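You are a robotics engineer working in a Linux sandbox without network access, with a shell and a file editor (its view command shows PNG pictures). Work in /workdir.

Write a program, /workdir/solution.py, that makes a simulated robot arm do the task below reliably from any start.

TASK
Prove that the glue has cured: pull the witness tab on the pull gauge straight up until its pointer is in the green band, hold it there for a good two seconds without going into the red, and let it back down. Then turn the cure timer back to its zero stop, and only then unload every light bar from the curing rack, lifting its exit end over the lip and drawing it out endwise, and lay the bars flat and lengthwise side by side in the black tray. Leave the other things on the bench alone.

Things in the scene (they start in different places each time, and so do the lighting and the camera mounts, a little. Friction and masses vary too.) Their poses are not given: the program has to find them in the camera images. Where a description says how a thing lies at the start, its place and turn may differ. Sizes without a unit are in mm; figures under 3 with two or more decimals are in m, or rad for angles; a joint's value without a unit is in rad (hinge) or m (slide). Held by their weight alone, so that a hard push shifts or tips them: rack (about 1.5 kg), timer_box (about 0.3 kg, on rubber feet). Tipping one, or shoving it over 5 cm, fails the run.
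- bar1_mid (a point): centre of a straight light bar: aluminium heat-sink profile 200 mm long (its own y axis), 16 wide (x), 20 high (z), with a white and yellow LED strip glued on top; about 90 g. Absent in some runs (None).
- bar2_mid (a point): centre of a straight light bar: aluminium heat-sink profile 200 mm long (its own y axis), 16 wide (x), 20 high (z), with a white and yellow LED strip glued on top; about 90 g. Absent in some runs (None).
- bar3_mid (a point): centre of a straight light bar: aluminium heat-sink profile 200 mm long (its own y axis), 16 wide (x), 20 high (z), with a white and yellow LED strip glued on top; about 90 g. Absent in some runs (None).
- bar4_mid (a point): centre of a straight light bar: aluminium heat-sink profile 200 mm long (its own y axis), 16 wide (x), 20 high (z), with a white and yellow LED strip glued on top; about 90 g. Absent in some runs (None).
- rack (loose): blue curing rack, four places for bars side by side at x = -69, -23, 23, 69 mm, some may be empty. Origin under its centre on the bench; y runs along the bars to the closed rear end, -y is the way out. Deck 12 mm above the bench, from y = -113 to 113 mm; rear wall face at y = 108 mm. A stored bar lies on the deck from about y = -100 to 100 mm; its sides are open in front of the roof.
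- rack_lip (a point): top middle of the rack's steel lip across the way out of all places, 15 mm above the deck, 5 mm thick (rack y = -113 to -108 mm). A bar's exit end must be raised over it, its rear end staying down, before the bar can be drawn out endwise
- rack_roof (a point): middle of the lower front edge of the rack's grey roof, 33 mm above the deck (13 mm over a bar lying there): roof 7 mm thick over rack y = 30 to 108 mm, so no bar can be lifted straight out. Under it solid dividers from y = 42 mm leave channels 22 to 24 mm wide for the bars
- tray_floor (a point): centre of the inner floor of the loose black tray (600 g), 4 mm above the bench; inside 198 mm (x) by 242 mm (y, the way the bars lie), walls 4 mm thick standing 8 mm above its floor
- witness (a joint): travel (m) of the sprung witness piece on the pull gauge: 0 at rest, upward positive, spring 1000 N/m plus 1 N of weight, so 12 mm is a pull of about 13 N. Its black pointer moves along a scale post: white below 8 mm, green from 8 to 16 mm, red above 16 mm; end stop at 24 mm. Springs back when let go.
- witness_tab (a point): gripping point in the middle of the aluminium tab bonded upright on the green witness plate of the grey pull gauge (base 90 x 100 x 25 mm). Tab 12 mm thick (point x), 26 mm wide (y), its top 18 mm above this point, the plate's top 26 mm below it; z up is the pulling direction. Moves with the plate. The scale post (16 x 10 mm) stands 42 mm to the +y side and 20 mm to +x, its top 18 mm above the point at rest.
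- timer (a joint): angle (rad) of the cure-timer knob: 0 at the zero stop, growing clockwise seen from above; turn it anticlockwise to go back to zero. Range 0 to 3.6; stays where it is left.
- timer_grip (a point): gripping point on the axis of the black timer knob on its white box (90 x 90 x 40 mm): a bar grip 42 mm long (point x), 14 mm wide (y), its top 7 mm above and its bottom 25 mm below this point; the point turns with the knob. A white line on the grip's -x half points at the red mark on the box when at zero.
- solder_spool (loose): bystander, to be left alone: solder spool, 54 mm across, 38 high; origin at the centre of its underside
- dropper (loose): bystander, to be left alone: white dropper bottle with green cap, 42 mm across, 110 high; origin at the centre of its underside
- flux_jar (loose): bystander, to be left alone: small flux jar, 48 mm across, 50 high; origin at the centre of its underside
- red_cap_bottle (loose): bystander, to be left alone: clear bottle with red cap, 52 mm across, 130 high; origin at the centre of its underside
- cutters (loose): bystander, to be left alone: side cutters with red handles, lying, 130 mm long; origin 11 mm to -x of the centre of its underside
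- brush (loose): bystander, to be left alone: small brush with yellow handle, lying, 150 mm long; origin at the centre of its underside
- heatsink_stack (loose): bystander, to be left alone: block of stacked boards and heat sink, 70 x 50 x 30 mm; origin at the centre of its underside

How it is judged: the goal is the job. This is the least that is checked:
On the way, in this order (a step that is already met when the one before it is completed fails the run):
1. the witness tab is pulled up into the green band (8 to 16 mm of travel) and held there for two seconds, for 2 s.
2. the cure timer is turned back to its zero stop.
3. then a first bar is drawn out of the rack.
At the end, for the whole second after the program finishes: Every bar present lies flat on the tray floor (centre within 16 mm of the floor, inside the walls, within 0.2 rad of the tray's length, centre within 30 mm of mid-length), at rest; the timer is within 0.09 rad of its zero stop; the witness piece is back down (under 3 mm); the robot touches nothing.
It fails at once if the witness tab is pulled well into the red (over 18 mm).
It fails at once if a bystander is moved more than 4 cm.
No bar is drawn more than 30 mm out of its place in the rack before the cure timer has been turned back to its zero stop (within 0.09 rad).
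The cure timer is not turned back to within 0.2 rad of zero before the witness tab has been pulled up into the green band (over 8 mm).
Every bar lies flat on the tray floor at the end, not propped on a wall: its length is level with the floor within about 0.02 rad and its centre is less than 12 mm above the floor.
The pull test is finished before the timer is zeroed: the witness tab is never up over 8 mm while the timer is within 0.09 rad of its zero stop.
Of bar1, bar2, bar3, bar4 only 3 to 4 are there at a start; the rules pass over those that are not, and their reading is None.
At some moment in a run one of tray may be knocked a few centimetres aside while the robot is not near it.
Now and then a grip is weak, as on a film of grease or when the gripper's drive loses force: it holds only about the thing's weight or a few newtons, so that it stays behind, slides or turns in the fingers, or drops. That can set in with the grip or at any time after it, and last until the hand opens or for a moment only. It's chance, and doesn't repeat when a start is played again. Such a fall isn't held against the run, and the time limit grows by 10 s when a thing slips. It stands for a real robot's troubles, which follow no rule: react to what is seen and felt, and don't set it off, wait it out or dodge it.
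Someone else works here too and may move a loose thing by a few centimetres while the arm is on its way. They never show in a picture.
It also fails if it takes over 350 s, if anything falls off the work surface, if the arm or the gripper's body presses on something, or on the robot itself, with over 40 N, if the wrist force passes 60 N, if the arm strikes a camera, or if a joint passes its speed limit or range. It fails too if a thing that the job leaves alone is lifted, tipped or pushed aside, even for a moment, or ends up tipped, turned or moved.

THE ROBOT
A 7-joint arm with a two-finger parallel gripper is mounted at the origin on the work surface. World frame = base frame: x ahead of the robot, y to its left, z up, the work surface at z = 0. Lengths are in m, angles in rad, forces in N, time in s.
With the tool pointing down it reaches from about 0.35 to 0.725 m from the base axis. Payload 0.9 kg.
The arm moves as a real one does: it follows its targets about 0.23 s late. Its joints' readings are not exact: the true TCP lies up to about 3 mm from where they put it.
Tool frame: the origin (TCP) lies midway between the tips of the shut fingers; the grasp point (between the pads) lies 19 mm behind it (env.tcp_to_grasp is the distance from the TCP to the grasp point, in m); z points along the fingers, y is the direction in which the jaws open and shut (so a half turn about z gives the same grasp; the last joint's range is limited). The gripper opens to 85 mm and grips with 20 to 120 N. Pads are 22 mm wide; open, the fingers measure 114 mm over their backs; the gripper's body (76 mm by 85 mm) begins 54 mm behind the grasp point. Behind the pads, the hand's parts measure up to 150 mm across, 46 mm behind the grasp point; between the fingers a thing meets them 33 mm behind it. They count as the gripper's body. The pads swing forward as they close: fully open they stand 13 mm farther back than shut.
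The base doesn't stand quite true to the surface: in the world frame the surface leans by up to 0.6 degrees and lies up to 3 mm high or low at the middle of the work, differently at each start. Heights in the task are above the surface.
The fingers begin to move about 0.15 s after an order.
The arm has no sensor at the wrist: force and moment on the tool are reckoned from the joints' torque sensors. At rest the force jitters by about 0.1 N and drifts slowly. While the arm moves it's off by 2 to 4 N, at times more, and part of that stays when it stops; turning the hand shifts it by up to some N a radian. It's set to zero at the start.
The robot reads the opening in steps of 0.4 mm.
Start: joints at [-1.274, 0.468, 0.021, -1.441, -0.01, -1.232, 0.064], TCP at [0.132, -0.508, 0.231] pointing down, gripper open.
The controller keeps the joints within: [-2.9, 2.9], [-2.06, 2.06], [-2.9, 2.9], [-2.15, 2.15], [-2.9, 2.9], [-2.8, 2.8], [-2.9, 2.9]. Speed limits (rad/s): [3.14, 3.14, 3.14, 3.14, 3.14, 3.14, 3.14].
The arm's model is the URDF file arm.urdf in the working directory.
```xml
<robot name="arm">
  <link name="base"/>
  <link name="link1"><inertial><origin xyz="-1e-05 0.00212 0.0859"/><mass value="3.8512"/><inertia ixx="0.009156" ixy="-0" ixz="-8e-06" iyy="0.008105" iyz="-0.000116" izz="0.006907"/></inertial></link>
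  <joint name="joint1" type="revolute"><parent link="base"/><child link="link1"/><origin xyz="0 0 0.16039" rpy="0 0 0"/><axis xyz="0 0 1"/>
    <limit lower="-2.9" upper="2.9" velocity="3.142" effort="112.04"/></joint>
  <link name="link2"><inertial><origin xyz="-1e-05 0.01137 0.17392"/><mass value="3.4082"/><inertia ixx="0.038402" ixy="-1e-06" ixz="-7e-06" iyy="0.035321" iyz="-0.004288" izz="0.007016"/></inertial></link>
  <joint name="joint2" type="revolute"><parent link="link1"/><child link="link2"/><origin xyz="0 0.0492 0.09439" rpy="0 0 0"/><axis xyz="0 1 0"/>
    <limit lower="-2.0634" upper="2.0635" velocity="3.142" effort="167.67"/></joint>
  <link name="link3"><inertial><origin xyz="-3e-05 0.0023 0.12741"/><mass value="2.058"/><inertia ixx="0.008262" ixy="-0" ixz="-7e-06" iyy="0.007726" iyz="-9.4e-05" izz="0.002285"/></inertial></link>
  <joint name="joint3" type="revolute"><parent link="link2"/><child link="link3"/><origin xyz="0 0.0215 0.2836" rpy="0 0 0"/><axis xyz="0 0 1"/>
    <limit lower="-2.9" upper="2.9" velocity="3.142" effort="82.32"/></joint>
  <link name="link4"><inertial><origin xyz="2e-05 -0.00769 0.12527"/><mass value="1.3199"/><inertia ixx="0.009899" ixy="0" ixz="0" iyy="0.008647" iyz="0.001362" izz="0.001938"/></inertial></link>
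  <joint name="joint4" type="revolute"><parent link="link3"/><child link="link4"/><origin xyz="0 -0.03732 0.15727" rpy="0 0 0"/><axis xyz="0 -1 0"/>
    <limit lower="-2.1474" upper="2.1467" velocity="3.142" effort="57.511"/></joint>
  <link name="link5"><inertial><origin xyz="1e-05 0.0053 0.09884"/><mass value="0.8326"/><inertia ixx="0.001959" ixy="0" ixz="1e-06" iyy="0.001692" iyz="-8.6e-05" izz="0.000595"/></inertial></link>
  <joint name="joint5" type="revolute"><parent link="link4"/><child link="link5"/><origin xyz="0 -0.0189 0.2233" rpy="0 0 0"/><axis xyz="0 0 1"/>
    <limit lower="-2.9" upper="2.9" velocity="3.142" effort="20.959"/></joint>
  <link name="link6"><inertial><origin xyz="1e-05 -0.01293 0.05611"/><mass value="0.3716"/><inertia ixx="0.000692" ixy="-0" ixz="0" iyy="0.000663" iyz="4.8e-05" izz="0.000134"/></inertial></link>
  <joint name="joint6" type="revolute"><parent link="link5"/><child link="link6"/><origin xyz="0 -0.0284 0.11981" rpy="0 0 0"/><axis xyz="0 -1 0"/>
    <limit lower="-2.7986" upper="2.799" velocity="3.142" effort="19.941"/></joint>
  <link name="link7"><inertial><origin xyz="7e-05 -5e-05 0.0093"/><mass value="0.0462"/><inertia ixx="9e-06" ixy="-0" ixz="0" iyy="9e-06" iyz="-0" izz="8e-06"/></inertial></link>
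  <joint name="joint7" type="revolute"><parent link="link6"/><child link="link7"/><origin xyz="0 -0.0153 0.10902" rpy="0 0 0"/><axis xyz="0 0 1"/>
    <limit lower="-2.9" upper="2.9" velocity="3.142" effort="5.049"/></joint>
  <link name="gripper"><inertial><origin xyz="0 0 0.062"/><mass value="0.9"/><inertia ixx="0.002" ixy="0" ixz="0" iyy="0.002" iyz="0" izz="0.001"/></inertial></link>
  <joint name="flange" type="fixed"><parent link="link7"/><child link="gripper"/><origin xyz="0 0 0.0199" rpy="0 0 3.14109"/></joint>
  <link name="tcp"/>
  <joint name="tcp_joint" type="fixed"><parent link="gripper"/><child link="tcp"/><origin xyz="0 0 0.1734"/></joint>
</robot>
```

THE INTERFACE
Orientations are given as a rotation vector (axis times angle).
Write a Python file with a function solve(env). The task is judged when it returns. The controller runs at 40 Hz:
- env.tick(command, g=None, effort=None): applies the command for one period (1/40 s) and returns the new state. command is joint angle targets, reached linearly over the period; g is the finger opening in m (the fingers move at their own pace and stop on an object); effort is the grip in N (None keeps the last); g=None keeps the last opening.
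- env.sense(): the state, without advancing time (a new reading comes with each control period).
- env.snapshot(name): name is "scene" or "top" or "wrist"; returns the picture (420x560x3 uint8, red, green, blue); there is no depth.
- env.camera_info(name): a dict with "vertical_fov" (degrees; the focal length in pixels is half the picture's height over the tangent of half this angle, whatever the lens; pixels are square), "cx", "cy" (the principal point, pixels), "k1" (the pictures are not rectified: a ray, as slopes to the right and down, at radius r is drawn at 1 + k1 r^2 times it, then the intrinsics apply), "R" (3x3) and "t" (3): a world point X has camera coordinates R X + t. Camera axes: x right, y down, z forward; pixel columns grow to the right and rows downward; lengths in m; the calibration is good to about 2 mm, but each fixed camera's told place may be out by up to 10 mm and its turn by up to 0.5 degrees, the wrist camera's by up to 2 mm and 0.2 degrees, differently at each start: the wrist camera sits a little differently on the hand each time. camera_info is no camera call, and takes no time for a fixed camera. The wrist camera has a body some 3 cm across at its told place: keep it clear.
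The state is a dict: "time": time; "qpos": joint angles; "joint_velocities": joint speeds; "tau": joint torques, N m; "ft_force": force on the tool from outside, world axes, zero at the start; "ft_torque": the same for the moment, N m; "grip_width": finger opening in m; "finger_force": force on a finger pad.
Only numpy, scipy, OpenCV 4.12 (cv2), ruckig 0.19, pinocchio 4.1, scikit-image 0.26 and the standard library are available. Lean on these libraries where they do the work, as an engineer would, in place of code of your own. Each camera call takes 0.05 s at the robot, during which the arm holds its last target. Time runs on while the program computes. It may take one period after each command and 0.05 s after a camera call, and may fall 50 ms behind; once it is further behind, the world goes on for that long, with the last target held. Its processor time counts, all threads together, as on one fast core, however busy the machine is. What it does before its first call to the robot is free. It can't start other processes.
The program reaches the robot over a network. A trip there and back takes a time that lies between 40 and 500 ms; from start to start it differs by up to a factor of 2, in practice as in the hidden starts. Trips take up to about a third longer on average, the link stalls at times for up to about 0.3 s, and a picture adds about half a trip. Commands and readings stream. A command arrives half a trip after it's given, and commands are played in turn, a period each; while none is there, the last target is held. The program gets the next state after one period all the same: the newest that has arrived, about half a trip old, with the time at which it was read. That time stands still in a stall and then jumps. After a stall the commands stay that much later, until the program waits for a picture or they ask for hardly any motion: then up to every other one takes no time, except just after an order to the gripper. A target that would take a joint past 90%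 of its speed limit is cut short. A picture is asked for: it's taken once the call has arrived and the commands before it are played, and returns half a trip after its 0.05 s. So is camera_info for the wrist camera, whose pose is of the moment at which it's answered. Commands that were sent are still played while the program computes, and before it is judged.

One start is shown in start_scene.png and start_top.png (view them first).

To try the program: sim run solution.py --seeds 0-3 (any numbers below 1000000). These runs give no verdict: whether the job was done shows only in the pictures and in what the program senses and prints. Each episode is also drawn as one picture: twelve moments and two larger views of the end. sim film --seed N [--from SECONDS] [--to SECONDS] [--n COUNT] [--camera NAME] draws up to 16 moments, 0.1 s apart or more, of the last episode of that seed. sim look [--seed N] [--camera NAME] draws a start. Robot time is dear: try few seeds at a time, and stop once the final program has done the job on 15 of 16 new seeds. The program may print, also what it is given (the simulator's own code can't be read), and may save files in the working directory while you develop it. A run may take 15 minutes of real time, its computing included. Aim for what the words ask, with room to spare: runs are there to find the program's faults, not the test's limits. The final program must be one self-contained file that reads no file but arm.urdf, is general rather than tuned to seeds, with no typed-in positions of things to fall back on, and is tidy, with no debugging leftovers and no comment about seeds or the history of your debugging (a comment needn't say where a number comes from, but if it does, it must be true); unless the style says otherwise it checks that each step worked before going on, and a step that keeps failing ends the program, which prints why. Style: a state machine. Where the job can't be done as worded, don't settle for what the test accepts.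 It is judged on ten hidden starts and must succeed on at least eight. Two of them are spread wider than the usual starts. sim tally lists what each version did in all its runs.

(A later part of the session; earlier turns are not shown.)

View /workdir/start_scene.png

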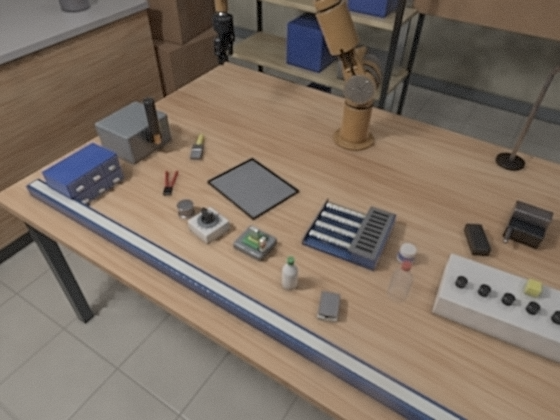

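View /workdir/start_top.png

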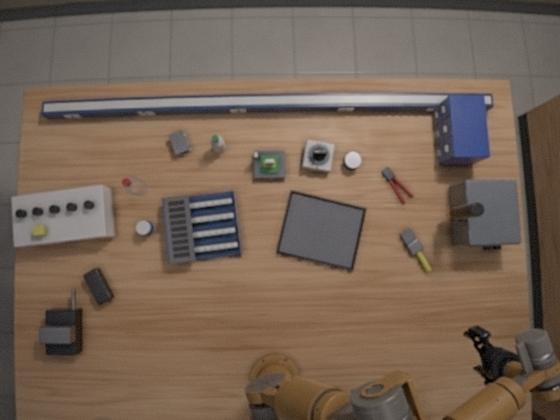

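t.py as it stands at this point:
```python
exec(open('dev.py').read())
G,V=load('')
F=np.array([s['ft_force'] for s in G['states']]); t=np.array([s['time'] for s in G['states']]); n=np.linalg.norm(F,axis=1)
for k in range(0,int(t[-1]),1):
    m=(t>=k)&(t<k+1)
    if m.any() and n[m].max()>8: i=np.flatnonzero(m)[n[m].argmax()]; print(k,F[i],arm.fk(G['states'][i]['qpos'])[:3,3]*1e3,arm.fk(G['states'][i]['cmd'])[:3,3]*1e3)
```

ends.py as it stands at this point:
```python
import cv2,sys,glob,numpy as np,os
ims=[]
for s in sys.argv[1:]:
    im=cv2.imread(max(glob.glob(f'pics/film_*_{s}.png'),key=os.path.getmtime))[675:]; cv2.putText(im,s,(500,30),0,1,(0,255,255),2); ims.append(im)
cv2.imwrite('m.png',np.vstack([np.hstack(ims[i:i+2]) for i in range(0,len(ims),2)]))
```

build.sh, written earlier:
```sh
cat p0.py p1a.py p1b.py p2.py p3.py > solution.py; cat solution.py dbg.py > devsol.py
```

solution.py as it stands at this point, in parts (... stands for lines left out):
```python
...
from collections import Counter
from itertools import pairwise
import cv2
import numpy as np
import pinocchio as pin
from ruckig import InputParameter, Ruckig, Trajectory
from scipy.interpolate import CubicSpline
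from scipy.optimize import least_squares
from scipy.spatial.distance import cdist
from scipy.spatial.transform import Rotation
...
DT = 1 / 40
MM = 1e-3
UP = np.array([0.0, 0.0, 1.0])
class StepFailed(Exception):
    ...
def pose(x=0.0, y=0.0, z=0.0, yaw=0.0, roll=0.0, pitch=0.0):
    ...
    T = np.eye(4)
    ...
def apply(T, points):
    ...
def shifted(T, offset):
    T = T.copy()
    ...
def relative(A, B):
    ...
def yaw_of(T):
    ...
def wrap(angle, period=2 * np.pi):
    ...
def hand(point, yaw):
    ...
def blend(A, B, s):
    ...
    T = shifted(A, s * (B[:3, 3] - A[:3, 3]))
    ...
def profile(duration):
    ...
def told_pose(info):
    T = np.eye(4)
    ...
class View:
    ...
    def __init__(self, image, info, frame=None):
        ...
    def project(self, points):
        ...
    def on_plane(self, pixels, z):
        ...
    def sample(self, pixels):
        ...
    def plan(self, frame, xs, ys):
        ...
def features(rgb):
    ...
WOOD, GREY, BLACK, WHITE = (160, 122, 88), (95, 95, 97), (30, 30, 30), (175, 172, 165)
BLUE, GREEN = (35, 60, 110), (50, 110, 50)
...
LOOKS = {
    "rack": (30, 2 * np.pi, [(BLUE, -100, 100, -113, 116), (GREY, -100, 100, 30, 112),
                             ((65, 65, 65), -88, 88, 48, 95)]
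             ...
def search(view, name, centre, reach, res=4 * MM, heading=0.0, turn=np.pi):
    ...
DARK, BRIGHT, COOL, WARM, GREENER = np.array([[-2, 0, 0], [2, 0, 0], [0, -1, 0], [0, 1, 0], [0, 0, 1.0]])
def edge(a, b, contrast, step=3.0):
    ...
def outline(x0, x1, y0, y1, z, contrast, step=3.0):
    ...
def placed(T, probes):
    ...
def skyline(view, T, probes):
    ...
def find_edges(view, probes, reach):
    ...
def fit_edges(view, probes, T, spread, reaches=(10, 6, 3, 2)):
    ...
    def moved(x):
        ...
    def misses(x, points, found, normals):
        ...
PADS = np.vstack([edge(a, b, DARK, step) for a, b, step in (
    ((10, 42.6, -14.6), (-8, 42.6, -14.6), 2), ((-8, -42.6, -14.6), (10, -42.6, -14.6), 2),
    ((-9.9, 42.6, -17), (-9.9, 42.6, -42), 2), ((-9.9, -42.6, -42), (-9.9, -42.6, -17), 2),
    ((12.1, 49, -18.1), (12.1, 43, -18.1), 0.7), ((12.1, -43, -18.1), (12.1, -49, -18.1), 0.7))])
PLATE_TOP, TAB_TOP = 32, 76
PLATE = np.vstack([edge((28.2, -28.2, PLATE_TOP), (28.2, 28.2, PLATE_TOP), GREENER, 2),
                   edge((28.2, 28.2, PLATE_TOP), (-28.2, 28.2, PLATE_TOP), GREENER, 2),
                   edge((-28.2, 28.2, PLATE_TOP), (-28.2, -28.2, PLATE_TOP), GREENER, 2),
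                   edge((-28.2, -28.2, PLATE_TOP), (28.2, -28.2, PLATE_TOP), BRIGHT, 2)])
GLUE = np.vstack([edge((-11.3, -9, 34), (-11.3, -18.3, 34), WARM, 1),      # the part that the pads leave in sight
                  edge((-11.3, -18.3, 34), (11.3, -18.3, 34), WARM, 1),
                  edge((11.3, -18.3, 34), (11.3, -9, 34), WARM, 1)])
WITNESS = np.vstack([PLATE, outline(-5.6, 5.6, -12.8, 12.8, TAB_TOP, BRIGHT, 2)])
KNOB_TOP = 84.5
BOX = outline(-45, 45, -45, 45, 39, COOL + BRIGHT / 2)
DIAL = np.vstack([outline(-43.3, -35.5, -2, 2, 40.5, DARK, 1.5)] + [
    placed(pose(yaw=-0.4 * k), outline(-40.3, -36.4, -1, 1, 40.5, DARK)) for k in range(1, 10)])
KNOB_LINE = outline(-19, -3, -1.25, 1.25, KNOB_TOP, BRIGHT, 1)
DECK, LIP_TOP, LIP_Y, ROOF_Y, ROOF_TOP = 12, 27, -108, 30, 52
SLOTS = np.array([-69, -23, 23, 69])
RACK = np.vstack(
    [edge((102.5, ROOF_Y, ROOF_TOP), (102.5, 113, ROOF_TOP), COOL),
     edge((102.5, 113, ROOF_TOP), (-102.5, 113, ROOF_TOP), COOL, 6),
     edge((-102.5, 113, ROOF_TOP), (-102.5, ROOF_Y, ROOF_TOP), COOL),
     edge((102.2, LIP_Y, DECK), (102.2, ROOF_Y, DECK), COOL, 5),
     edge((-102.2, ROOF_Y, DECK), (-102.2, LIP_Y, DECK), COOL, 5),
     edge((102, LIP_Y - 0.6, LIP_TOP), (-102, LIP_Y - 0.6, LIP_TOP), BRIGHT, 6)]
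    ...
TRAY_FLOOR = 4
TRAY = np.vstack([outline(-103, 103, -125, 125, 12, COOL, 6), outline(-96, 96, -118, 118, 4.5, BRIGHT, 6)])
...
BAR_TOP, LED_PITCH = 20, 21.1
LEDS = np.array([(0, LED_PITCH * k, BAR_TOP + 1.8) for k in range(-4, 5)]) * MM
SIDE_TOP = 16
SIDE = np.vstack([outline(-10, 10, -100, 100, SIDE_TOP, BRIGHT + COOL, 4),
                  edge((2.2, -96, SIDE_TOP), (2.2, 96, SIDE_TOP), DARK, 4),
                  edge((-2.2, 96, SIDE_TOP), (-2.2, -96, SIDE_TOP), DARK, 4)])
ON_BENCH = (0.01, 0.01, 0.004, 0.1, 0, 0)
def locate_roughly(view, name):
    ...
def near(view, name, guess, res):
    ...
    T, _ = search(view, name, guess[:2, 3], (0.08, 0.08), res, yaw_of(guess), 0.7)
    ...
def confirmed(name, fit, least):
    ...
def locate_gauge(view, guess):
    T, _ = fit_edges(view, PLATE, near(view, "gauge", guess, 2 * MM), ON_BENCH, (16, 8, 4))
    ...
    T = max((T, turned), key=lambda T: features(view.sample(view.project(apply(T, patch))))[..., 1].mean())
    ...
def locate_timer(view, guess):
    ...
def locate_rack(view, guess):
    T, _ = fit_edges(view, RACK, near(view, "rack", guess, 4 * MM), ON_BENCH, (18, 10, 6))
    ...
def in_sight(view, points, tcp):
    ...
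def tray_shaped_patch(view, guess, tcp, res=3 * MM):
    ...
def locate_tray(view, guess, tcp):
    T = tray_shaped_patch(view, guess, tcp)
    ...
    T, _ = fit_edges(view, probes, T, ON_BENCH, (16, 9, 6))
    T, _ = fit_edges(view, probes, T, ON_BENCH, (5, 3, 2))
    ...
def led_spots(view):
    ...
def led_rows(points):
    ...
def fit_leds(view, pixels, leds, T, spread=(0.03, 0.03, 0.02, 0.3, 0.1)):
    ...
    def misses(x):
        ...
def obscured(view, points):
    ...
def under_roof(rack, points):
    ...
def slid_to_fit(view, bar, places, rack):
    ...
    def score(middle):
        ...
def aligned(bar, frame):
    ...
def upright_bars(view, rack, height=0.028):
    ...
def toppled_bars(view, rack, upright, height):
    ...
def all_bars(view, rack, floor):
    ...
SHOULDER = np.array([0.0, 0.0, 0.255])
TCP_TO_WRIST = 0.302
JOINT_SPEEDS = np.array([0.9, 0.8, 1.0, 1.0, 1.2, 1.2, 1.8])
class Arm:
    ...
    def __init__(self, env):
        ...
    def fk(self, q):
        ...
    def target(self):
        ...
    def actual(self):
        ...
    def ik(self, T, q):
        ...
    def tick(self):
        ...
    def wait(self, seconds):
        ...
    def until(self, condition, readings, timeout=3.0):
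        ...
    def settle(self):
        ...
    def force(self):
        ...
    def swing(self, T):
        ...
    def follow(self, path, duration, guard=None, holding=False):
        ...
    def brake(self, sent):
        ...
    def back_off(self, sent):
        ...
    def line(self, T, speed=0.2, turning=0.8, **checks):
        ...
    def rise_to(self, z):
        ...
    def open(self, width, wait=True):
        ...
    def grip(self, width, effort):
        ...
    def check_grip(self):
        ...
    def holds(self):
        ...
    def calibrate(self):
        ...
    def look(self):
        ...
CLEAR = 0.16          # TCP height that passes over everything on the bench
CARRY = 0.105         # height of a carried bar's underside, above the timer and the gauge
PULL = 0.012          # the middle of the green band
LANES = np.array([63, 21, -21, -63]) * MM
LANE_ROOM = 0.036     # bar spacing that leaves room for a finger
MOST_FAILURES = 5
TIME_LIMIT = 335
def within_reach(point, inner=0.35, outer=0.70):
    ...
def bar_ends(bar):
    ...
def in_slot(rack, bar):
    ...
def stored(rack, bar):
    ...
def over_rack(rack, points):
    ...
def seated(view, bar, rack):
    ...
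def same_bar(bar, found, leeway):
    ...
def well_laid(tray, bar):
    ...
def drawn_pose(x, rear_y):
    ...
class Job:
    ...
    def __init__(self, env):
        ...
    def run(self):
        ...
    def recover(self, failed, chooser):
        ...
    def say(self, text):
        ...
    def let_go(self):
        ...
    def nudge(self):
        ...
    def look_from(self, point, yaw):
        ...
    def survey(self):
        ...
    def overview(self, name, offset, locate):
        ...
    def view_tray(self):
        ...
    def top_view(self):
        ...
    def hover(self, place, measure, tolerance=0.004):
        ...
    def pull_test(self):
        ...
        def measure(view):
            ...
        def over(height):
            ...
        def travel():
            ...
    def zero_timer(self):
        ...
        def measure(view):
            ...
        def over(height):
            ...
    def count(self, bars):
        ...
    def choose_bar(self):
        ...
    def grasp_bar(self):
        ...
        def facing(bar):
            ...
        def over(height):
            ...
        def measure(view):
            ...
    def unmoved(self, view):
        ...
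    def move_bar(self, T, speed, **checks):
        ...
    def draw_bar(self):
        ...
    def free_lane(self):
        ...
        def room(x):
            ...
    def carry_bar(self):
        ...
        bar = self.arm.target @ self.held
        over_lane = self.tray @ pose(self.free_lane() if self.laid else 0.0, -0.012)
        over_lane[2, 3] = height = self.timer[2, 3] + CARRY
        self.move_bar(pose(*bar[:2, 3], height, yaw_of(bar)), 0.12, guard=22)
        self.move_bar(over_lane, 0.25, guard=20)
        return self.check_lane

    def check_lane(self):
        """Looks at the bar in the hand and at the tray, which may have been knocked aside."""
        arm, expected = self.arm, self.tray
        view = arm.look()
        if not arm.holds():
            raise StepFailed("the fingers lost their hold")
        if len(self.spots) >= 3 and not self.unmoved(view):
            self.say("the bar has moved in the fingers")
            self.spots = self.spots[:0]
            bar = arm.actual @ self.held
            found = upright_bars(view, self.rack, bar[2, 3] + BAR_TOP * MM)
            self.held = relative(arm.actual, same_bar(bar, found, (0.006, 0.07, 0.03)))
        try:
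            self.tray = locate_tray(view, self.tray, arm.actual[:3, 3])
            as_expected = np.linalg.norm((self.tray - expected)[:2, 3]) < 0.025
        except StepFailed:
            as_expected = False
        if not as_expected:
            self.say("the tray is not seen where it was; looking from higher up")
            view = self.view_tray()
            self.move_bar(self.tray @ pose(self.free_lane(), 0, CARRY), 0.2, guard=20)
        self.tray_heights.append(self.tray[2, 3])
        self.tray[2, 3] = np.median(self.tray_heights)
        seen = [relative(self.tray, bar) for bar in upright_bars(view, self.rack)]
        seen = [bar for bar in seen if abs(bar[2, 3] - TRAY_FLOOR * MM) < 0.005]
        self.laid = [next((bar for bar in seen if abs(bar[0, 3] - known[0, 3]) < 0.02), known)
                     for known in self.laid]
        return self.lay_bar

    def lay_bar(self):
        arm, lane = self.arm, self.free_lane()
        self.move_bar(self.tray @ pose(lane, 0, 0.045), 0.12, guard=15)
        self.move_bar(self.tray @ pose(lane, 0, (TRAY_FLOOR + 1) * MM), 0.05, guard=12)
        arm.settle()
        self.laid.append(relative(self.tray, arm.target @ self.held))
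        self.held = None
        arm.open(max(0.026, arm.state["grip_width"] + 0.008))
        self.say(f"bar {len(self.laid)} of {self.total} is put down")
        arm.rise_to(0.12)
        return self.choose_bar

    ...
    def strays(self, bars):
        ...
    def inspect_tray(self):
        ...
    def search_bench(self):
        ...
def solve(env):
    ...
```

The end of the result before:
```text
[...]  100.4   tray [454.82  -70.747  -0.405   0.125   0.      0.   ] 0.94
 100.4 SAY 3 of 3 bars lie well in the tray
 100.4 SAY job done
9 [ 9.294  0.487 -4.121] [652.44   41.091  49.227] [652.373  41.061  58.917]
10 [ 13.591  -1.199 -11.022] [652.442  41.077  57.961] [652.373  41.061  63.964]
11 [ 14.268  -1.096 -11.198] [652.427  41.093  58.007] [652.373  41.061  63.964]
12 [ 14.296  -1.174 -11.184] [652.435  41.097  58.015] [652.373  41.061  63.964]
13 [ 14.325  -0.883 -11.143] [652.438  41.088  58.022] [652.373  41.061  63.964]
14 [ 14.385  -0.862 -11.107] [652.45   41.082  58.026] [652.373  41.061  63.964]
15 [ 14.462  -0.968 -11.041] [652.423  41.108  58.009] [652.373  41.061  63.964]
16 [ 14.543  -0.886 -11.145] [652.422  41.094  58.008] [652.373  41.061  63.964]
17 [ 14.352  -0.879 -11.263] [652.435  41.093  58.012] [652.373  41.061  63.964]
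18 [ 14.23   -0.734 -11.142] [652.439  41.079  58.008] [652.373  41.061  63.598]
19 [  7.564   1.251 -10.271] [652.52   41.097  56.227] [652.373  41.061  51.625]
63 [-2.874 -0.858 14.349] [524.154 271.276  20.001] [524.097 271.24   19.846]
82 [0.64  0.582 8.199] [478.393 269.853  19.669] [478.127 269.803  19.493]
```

```bash
cd /workdir; cat > t.py <<'E'
exec(open('dev.py').read())
import re
rng=np.random.default_rng(1)
def tcp(v): return apply(v.frame@np.linalg.inv(pose(.0821,.00656,-.1427,1.57,-.322)),(0,0,0))
def vec(b): x=[float(k) for k in b.split('[')[1].split(']')[0].split()]; return pose(*np.array(x[:3])*MM,x[3])
for f in sorted(glob.glob('d/run_*.txt'),key=os.path.getmtime)[::-1][:5]:
    n=f[6:-4]; G,V=load(n); L=open(f).read().split('\n')
    for a,b in zip(L,L[1:]):
        m=re.search(r'view (\d+) ',a)
        if m and (' tray [' in b or ' rack [' in b):
            o=[]; v=V[int(m[1])]; T=vec(b)
            for k in range(8):
                g=T@pose(*rng.uniform(-.04,.04,2),rng.normal(0,.003),rng.uniform(-.2,.2))
                try: o.append(p6(relative(T,locate_tray(v,g,tcp(v)) if 'tray' in b else locate_rack(v,g)))[:3])
                except StepFailed as e: pass
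            o=np.array(o).reshape(-1,3); print(n,m[1],b.split()[1],len(o),*((o.min(0).round(1),o.max(0).round(1)) if len(o) else ()))
E
python t.py
```

```text
474894 9 rack 8 [-0. -0. -0.] [0. 0. 0.]
474894 15 tray 8 [ 0. -0. -0.] [ 0. -0.  0.]
474894 16 tray 8 [-0. -0. -0.] [0. 0. 0.]
474894 17 rack 8 [-0.  -0.1 -0. ] [0. 0. 0.]
474894 23 tray 8 [-0. -0. -0.] [0. 0. 0.]
474894 24 rack 8 [-0. -0. -0.] [0. 0. 0.]
474894 30 tray 8 [-0. -0. -0.] [0. 0. 0.]
474894 31 rack 8 [-0. -0. -0.] [-0.  0.  0.]
474894 32 tray 8 [-0.  -0.1  0. ] [0. 0. 0.]
224919 9 rack 8 [-0. -0. -0.] [0. 0. 0.]
224919 15 tray 8 [-0. -0. -0.] [0. 0. 0.]
224919 16 tray 8 [-0. -0. -0.] [0. 0. 0.]
224919 17 tray 8 [-0.  0. -0.] [0.  0.  0.1]
224919 18 rack 8 [ 0. -0. -0.] [0. 0. 0.]
224919 23 tray 8 [-0. -0. -0.] [0. 0. 0.]
224919 24 rack 8 [-0. -0. -0.] [ 0. -0.  0.]
224919 29 tray 8 [ 0. -0. -0.] [ 0. -0.  0.]
224919 30 rack 8 [-0. -0. -0.] [0. 0. 0.]
224919 35 tray 8 [-0.6 -0.5 -4.8] [0.  0.2 0. ]
224919 36 rack 8 [-0. -0. -0.] [0. 0. 0.]
224919 37 tray 8 [-0.  -0.  -0.1] [ 0. -0. -0.]
381951 0 rack 8 [-0. -0. -0.] [0. 0. 0.]
381951 5 tray 8 [ 0.  -0.1  0. ] [0.1 0.  0.2]
381951 6 tray 8 [-0. -0. -0.] [ 0. -0.  0.]
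381951 9 tray 8 [-0.1 -0.  -0.1] [-0.  0.  0.]
381951 10 rack 8 [-0. -0. -0.] [0. 0. 0.]
381951 14 rack 8 [-0. -0. -0.] [0. 0. 0.]
381951 19 tray 8 [-0. -0. -0.] [0. 0. 0.]
381951 20 rack 8 [-0. -0. -0.] [0. 0. 0.]
381951 25 tray 8 [-0. -0. -0.] [0. 0. 0.]
381951 28 tray 8 [-0. -0. -0.] [0.  0.2 0. ]
381951 29 rack 8 [-0. -0. -0.] [0. 0. 0.]
381951 34 tray 8 [ 0.  -0.  -0.2] [0.1 0.1 0. ]
381951 35 rack 8 [-0. -0. -0.] [0. 0. 0.]
381951 36 tray 8 [-0.  -0.  -0.1] [-0.  0. -0.]
```

```bash
cd /workdir; python - <<'E'
s=open('p3.py').read()
a=s.index('    def check_lane'); b=s.index('        self.tray_heights.append')
s=s[:a]+'''    def look_at_held(self):
        """A wrist picture; if the bar has moved in the fingers, it is measured again."""
        arm = self.arm
        view = arm.look()
        if not arm.holds():
            raise StepFailed("the fingers lost their hold")
        if len(self.spots) >= 3 and not self.unmoved(view):
            self.say("the bar has moved in the fingers")
            self.spots = self.spots[:0]
            bar = arm.actual @ self.held
            found = upright_bars(view, self.rack, bar[2, 3] + BAR_TOP * MM)
            self.held = relative(arm.actual, same_bar(bar, found, (0.006, 0.07, 0.03)))
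        return view

    def check_lane(self):
        """Finds the tray, which may have been knocked aside, and the bars that lie in it."""
        for attempt in range(3):
            view, expected = self.look_at_held(), self.tray
            try:
                self.tray = locate_tray(view, expected, self.arm.actual[:3, 3])
                if np.linalg.norm((self.tray - expected)[:2, 3]) < 0.025:
                    break
            except StepFailed:
                if attempt:         # the measurement from higher up stands
                    break
            self.say("the tray is not seen where it was; looking from higher up")
            self.view_tray()
            self.carry_bar()
        else:
            raise StepFailed("the tray keeps moving")
'''+s[b:]
a=s.index('        self.move_bar(self.tray @ pose(lane, 0, 0.045)'); b=s.index('        self.laid.append(relative(self.tray, arm.target')
s=s[:a]+'''        free = arm.force()
        self.move_bar(self.tray @ pose(lane, 0, 0.045), 0.12, guard=15)
        for gap in (10, 5.5, 1):        # mm above the floor; stops early if the floor is felt
            self.move_bar(self.tray @ pose(lane, 0, (TRAY_FLOOR + gap) * MM), 0.05, guard=12)
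            arm.settle()
            if (arm.force() - free)[2] > 6:
                break
'''+s[b:]
open('p3.py','w').write(s)
E
sh build.sh; awk 'length>120' solution.py; md5sum solution.py; sim run solution.py --seeds 4000-4007 | grep -v drawn;  python ends.py $(seq 4000 4007)
```

View /workdir/m.png

```text
caf96e260b360befbe4799ddbe32564a  solution.py
seed 4000: ran (128.69 s, 2.22 s of it while the program computed)
  peaks (forces smoothed over 0.04 s; joint_speed as a share of its limit): {'wrist_N': 17.42, 'joint_speed': 0.53}; upsets: ['tray knocked at 47.6 s', 'tray was moved 28 mm at 50.1 s']
  printed:
      20.8 s  witness held at 12.2 mm, 17.7 N
      30.4 s  turning the timer back from 1.40 rad
      35.6 s  timer at 0.001 rad
      51.7 s  the tray is not seen where it was; looking from higher up
      60.7 s  bar 1 of 4 is put down
      81.2 s  bar 2 of 4 is put down
     101.8 s  bar 3 of 4 is put down
     122.3 s  bar 4 of 4 is put down
     127.2 s  4 of 4 bars lie well in the tray
     127.2 s  job done
seed 4001: ran (140.24 s, 2.91 s of it while the program computed)
  peaks (forces smoothed over 0.04 s; joint_speed as a share of its limit): {'wrist_N': 16.13, 'joint_speed': 0.53}; upsets: ['tray knocked at 20.4 s']
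  printed:
      17.9 s  witness held at 11.0 mm, 19.4 N
      27.3 s  turning the timer back from 1.51 rad
      32.4 s  timer at 0.000 rad
      43.5 s  draw_bar failed: the bar slid in the fingers
      58.5 s  the tray is not seen where it was; looking from higher up
      68.8 s  bar 1 of 4 is put down
      90.3 s  bar 2 of 4 is put down
     111.4 s  bar 3 of 4 is put down
     133.1 s  bar 4 of 4 is put down
     138.6 s  4 of 4 bars lie well in the tray
     138.6 s  job done
seed 4002: ran (133.67 s, 2.51 s of it while the program computed)
  peaks (forces smoothed over 0.04 s; joint_speed as a share of its limit): {'wrist_N': 16.23, 'joint_speed': 0.53}; upsets: ['tray was moved 17 mm at 3.3 s', 'tray knocked at 10.2 s']
  printed:
      18.7 s  witness held at 10.6 mm, 17.9 N
      28.6 s  turning the timer back from 2.23 rad
      35.0 s  timer at -0.010 rad
      52.1 s  the tray is not seen where it was; looking from higher up
      61.5 s  bar 1 of 4 is put down
      83.3 s  bar 2 of 4 is put down
     104.9 s  bar 3 of 4 is put down
     126.6 s  bar 4 of 4 is put down
     132.1 s  4 of 4 bars lie well in the tray
     132.1 s  job done
seed 4003: ran (124.14 s, 2.44 s of it while the program computed)
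  peaks (forces smoothed over 0.04 s; joint_speed as a share of its limit): {'wrist_N': 15.5, 'joint_speed': 0.53}; upsets: ['tray knocked at 37.5 s']
  printed:
      17.9 s  witness held at 11.9 mm, 17.8 N
      26.8 s  turning the timer back from 1.72 rad
      32.4 s  timer at -0.003 rad
      48.5 s  the tray is not seen where it was; looking from higher up
      57.6 s  bar 1 of 4 is put down
      77.8 s  bar 2 of 4 is put down
      97.9 s  bar 3 of 4 is put down
     118.0 s  bar 4 of 4 is put down
     122.7 s  4 of 4 bars lie well in the tray
     122.7 s  job done
seed 4004: ran (105.1 s, 1.94 s of it while the program computed)
  peaks (forces smoothed over 0.04 s; joint_speed as a share of its limit): {'wrist_N': 15.38, 'joint_speed': 0.54}; upsets: ['tray was moved 32 mm at 2.7 s', 'tray knocked at 19.9 s']
  printed:
      17.4 s  witness held at 10.9 mm, 16.8 N
      26.4 s  turning the timer back from 2.00 rad
      32.2 s  timer at -0.001 rad
      48.0 s  the tray is not seen where it was; looking from higher up
      58.3 s  bar 1 of 3 is put down
      78.2 s  bar 2 of 3 is put down
      98.6 s  bar 3 of 3 is put down
     103.5 s  3 of 3 bars lie well in the tray
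     103.5 s  job done
seed 4005: ran (130.47 s, 1.97 s of it while the program computed)
  peaks (forces smoothed over 0.04 s; joint_speed as a share of its limit): {'wrist_N': 15.51, 'joint_speed': 0.53}
  printed:
      18.3 s  witness held at 11.0 mm, 15.8 N
      28.2 s  turning the timer back from 1.13 rad
      33.0 s  timer at -0.004 rad
      55.8 s  bar 1 of 4 is put down
      78.1 s  bar 2 of 4 is put down
     100.6 s  bar 3 of 4 is put down
     123.3 s  bar 4 of 4 is put down
     128.9 s  4 of 4 bars lie well in the tray
     128.9 s  job done
seed 4006: ran (150.97 s, 2.68 s of it while the program computed)
  peaks (forces smoothed over 0.04 s; joint_speed as a share of its limit): {'wrist_N': 15.35, 'joint_speed': 0.53}
  printed:
      18.8 s  witness held at 11.0 mm, 19.0 N
      28.4 s  turning the timer back from 1.71 rad
      34.4 s  timer at 0.003 rad
      42.7 s  grasp_bar failed: the grip is weak, 5 N
      50.9 s  grasp_bar failed: the grip is weak, 3 N
      68.5 s  the tray is not seen where it was; looking from higher up
      78.5 s  bar 1 of 4 is put down
     100.2 s  bar 2 of 4 is put down
     122.0 s  bar 3 of 4 is put down
     144.2 s  bar 4 of 4 is put down
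     149.4 s  5 of 4 bars lie well in the tray
     149.4 s  job done
seed 4007: ran (139.21 s, 1.84 s of it while the program computed)
  peaks (forces smoothed over 0.04 s; joint_speed as a share of its limit): {'wrist_N': 19.42, 'joint_speed': 0.53}; upsets: ['tray was moved 26 mm at 2.8 s', 'tray knocked at 31.1 s']
  printed:
      20.9 s  witness held at 12.2 mm, 16.8 N
      30.6 s  turning the timer back from 1.61 rad
      36.1 s  timer at -0.003 rad
      53.1 s  the tray is not seen where it was; looking from higher up
      62.7 s  bar 1 of 4 is put down
      84.0 s  bar 2 of 4 is put down
     105.5 s  bar 3 of 4 is put down
     127.4 s  bar 4 of 4 is put down
     132.6 s  the tray is not recognised (43% of its edges seen); asking the top camera
     137.7 s  4 of 4 bars lie well in the tray
     137.7 s  job done
8 run
```

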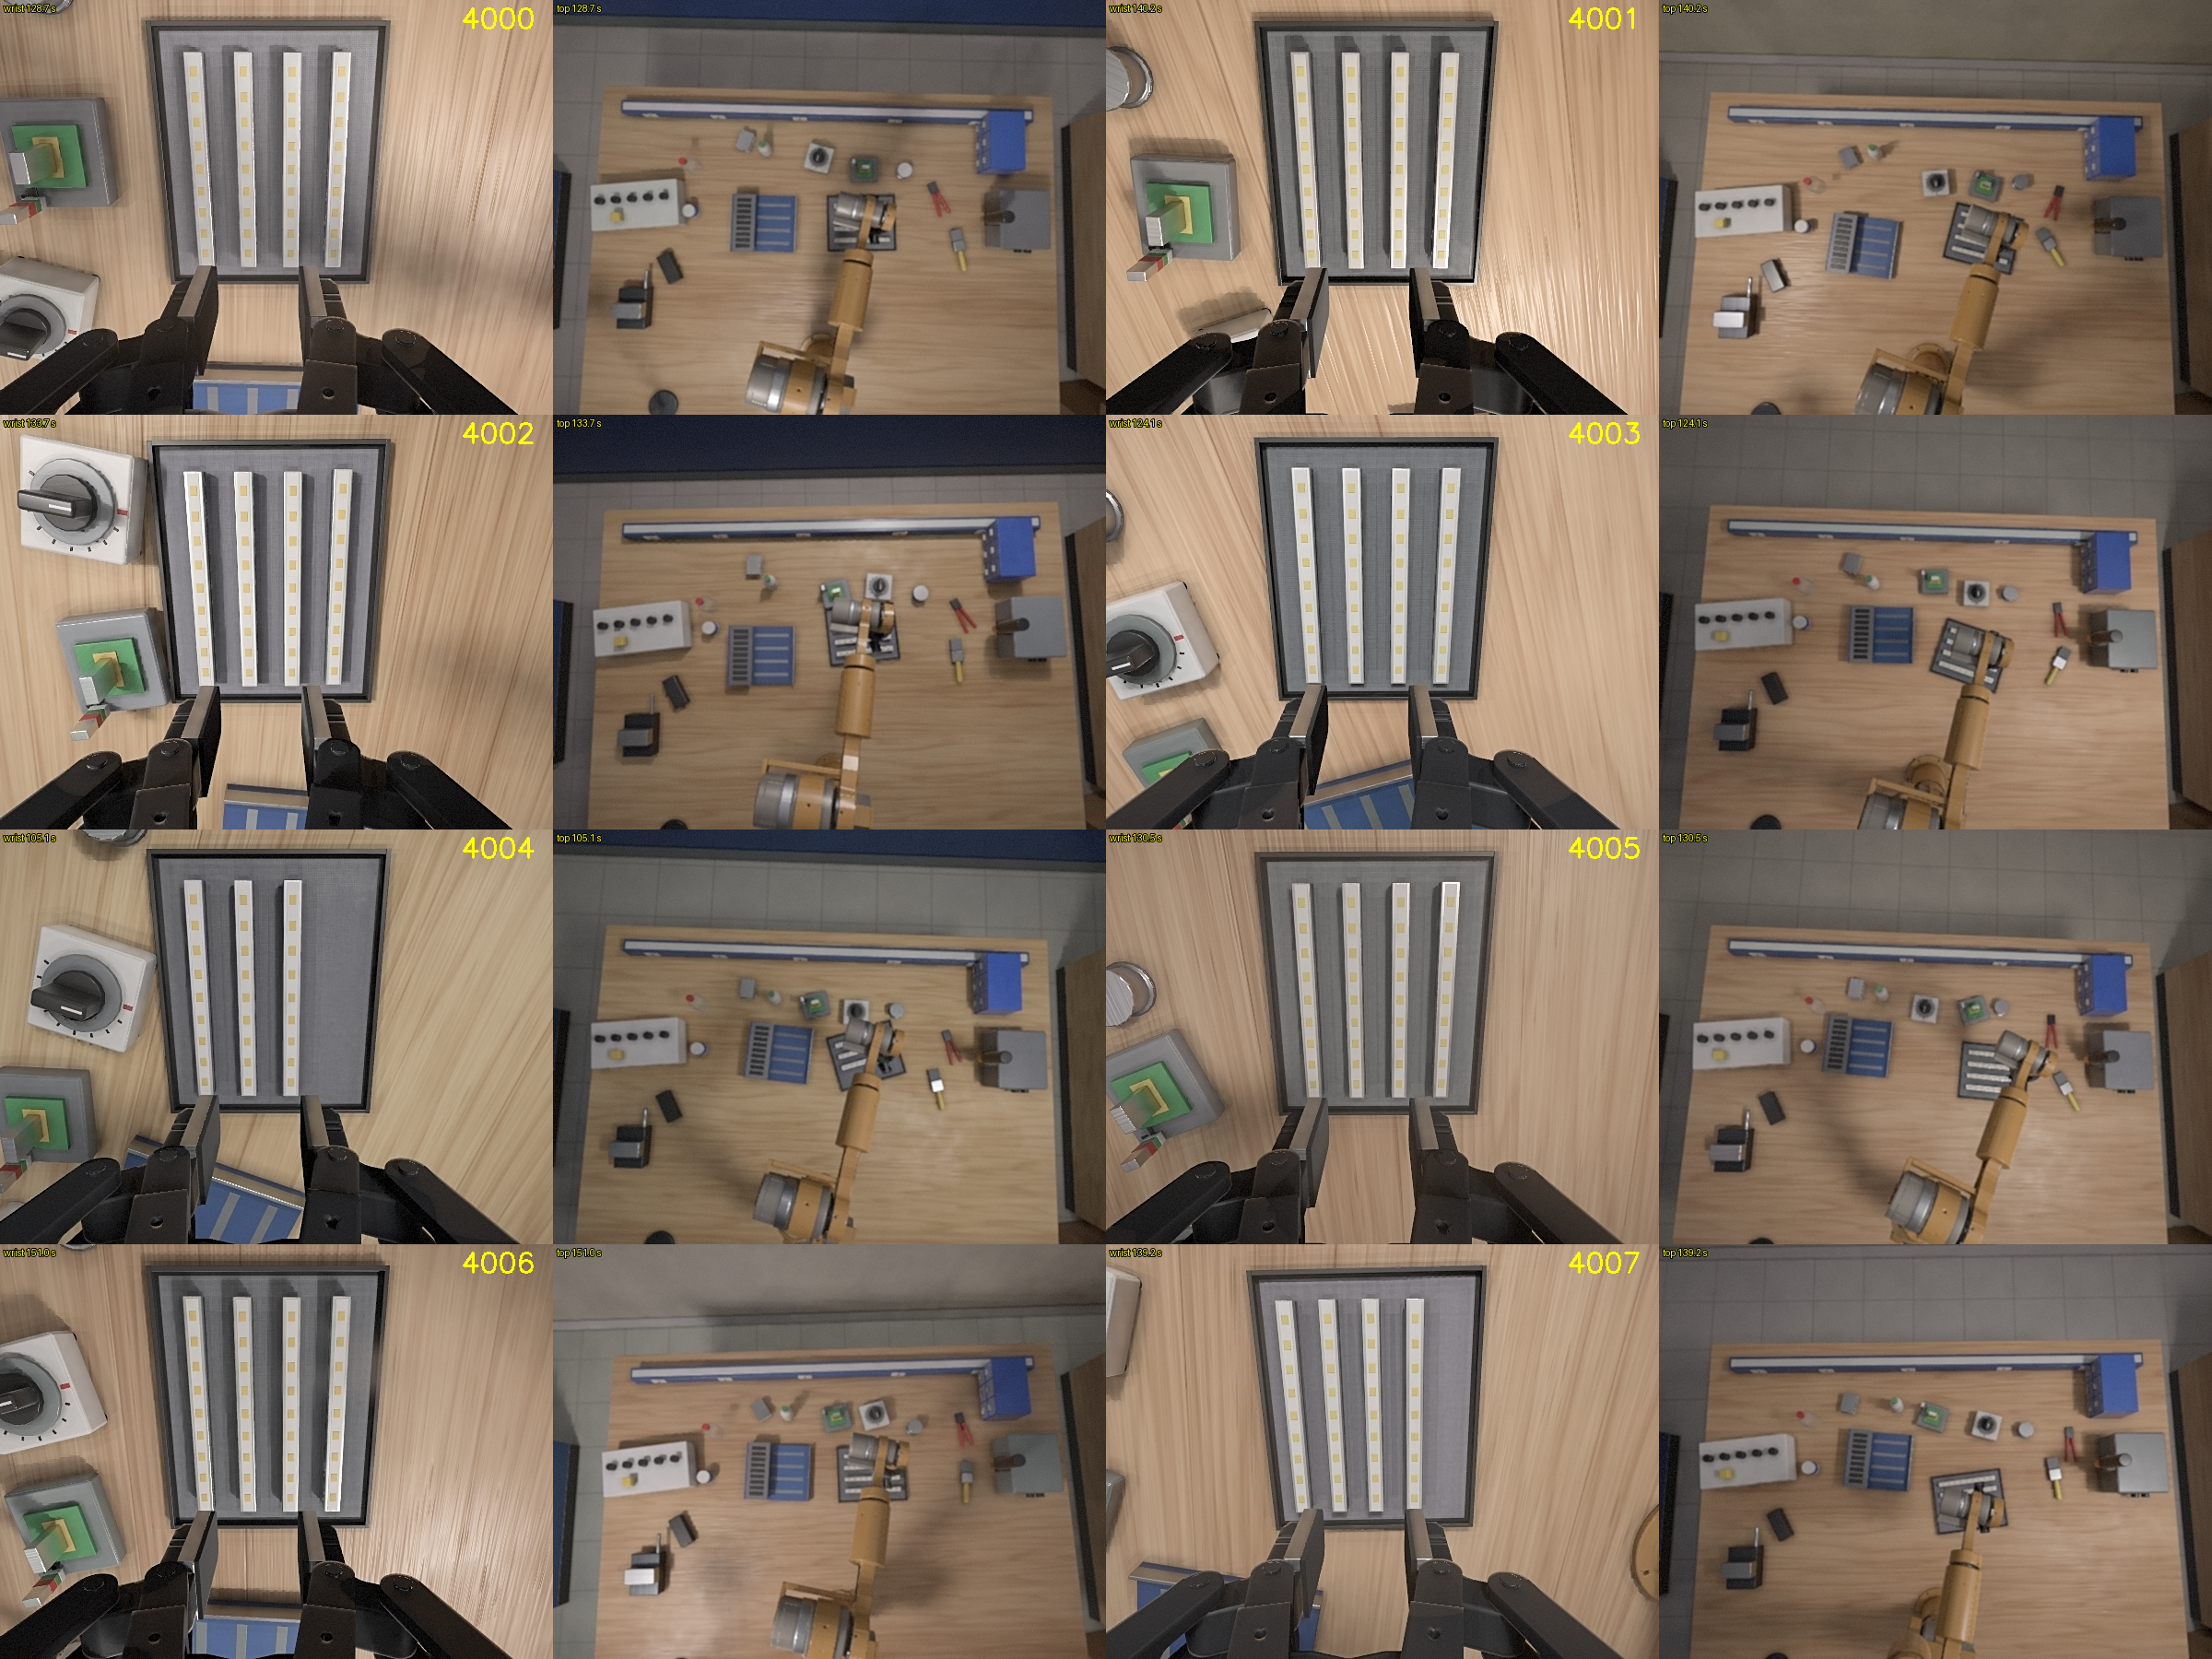

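```bash
cd /workdir; cat > t.py <<'E'
exec(open('dev.py').read())
G,V=load(224919); v=G['views'][37]; T=pose(.4871,-.25445,-.005,-.059); R=pose(.5345,.1686,-.0027,-.108)
im=cv2.imread(glob.glob('pics/film_*_4006.png')[0])[675:,:600,::-1]; im=cv2.resize(im,(560,420),interpolation=cv2.INTER_CUBIC).astype(np.float32)
rng=np.random.default_rng(0)
from collections import Counter
c=Counter()
for k in range(40):
    w=View(np.clip(im+rng.normal(0,2.5,im.shape),0,255),v[1],v[2]); u=upright_bars(w,R,.02); t=toppled_bars(w,R,u,.015); c[len(u),len(t)]+=1
    if len(u)+len(t)!=4 and c[len(u),len(t)]<3: print([p6(relative(T,b))[:3].round() for b in u+t],[r[1] for r in led_rows(w.on_plane(led_spots(w),.02))])
print(c)
E
python t.py
```

```text
[array([60., -1.,  0.]), array([18., -1.,  1.]), array([-66.,  -1.,  -1.]), array([-24.,  -0.,  -2.]), array([-96.,  77.,   4.])] [array([0, 1, 2, 3, 4, 5, 6, 7, 8]), array([0, 1, 2, 3, 4, 5, 6, 7, 8]), array([0, 1, 2, 3, 4, 5, 6, 7, 8]), array([0, 1, 2, 3, 4, 5, 6, 7, 8])]
[array([60., -1., -0.]), array([18., -1.,  1.]), array([-24.,  -0.,  -1.]), array([-66.,  -1.,   1.]), array([-96.,  77.,   4.])] [array([0, 1, 2, 3, 4, 5, 6, 7, 8]), array([0, 1, 2, 3, 4, 5, 6, 7, 8]), array([0, 1, 2, 3, 4, 5, 7, 8, 6]), array([0, 1, 2, 3, 4, 5, 6, 8, 7])]
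Counter({(4, 1): 40})
```

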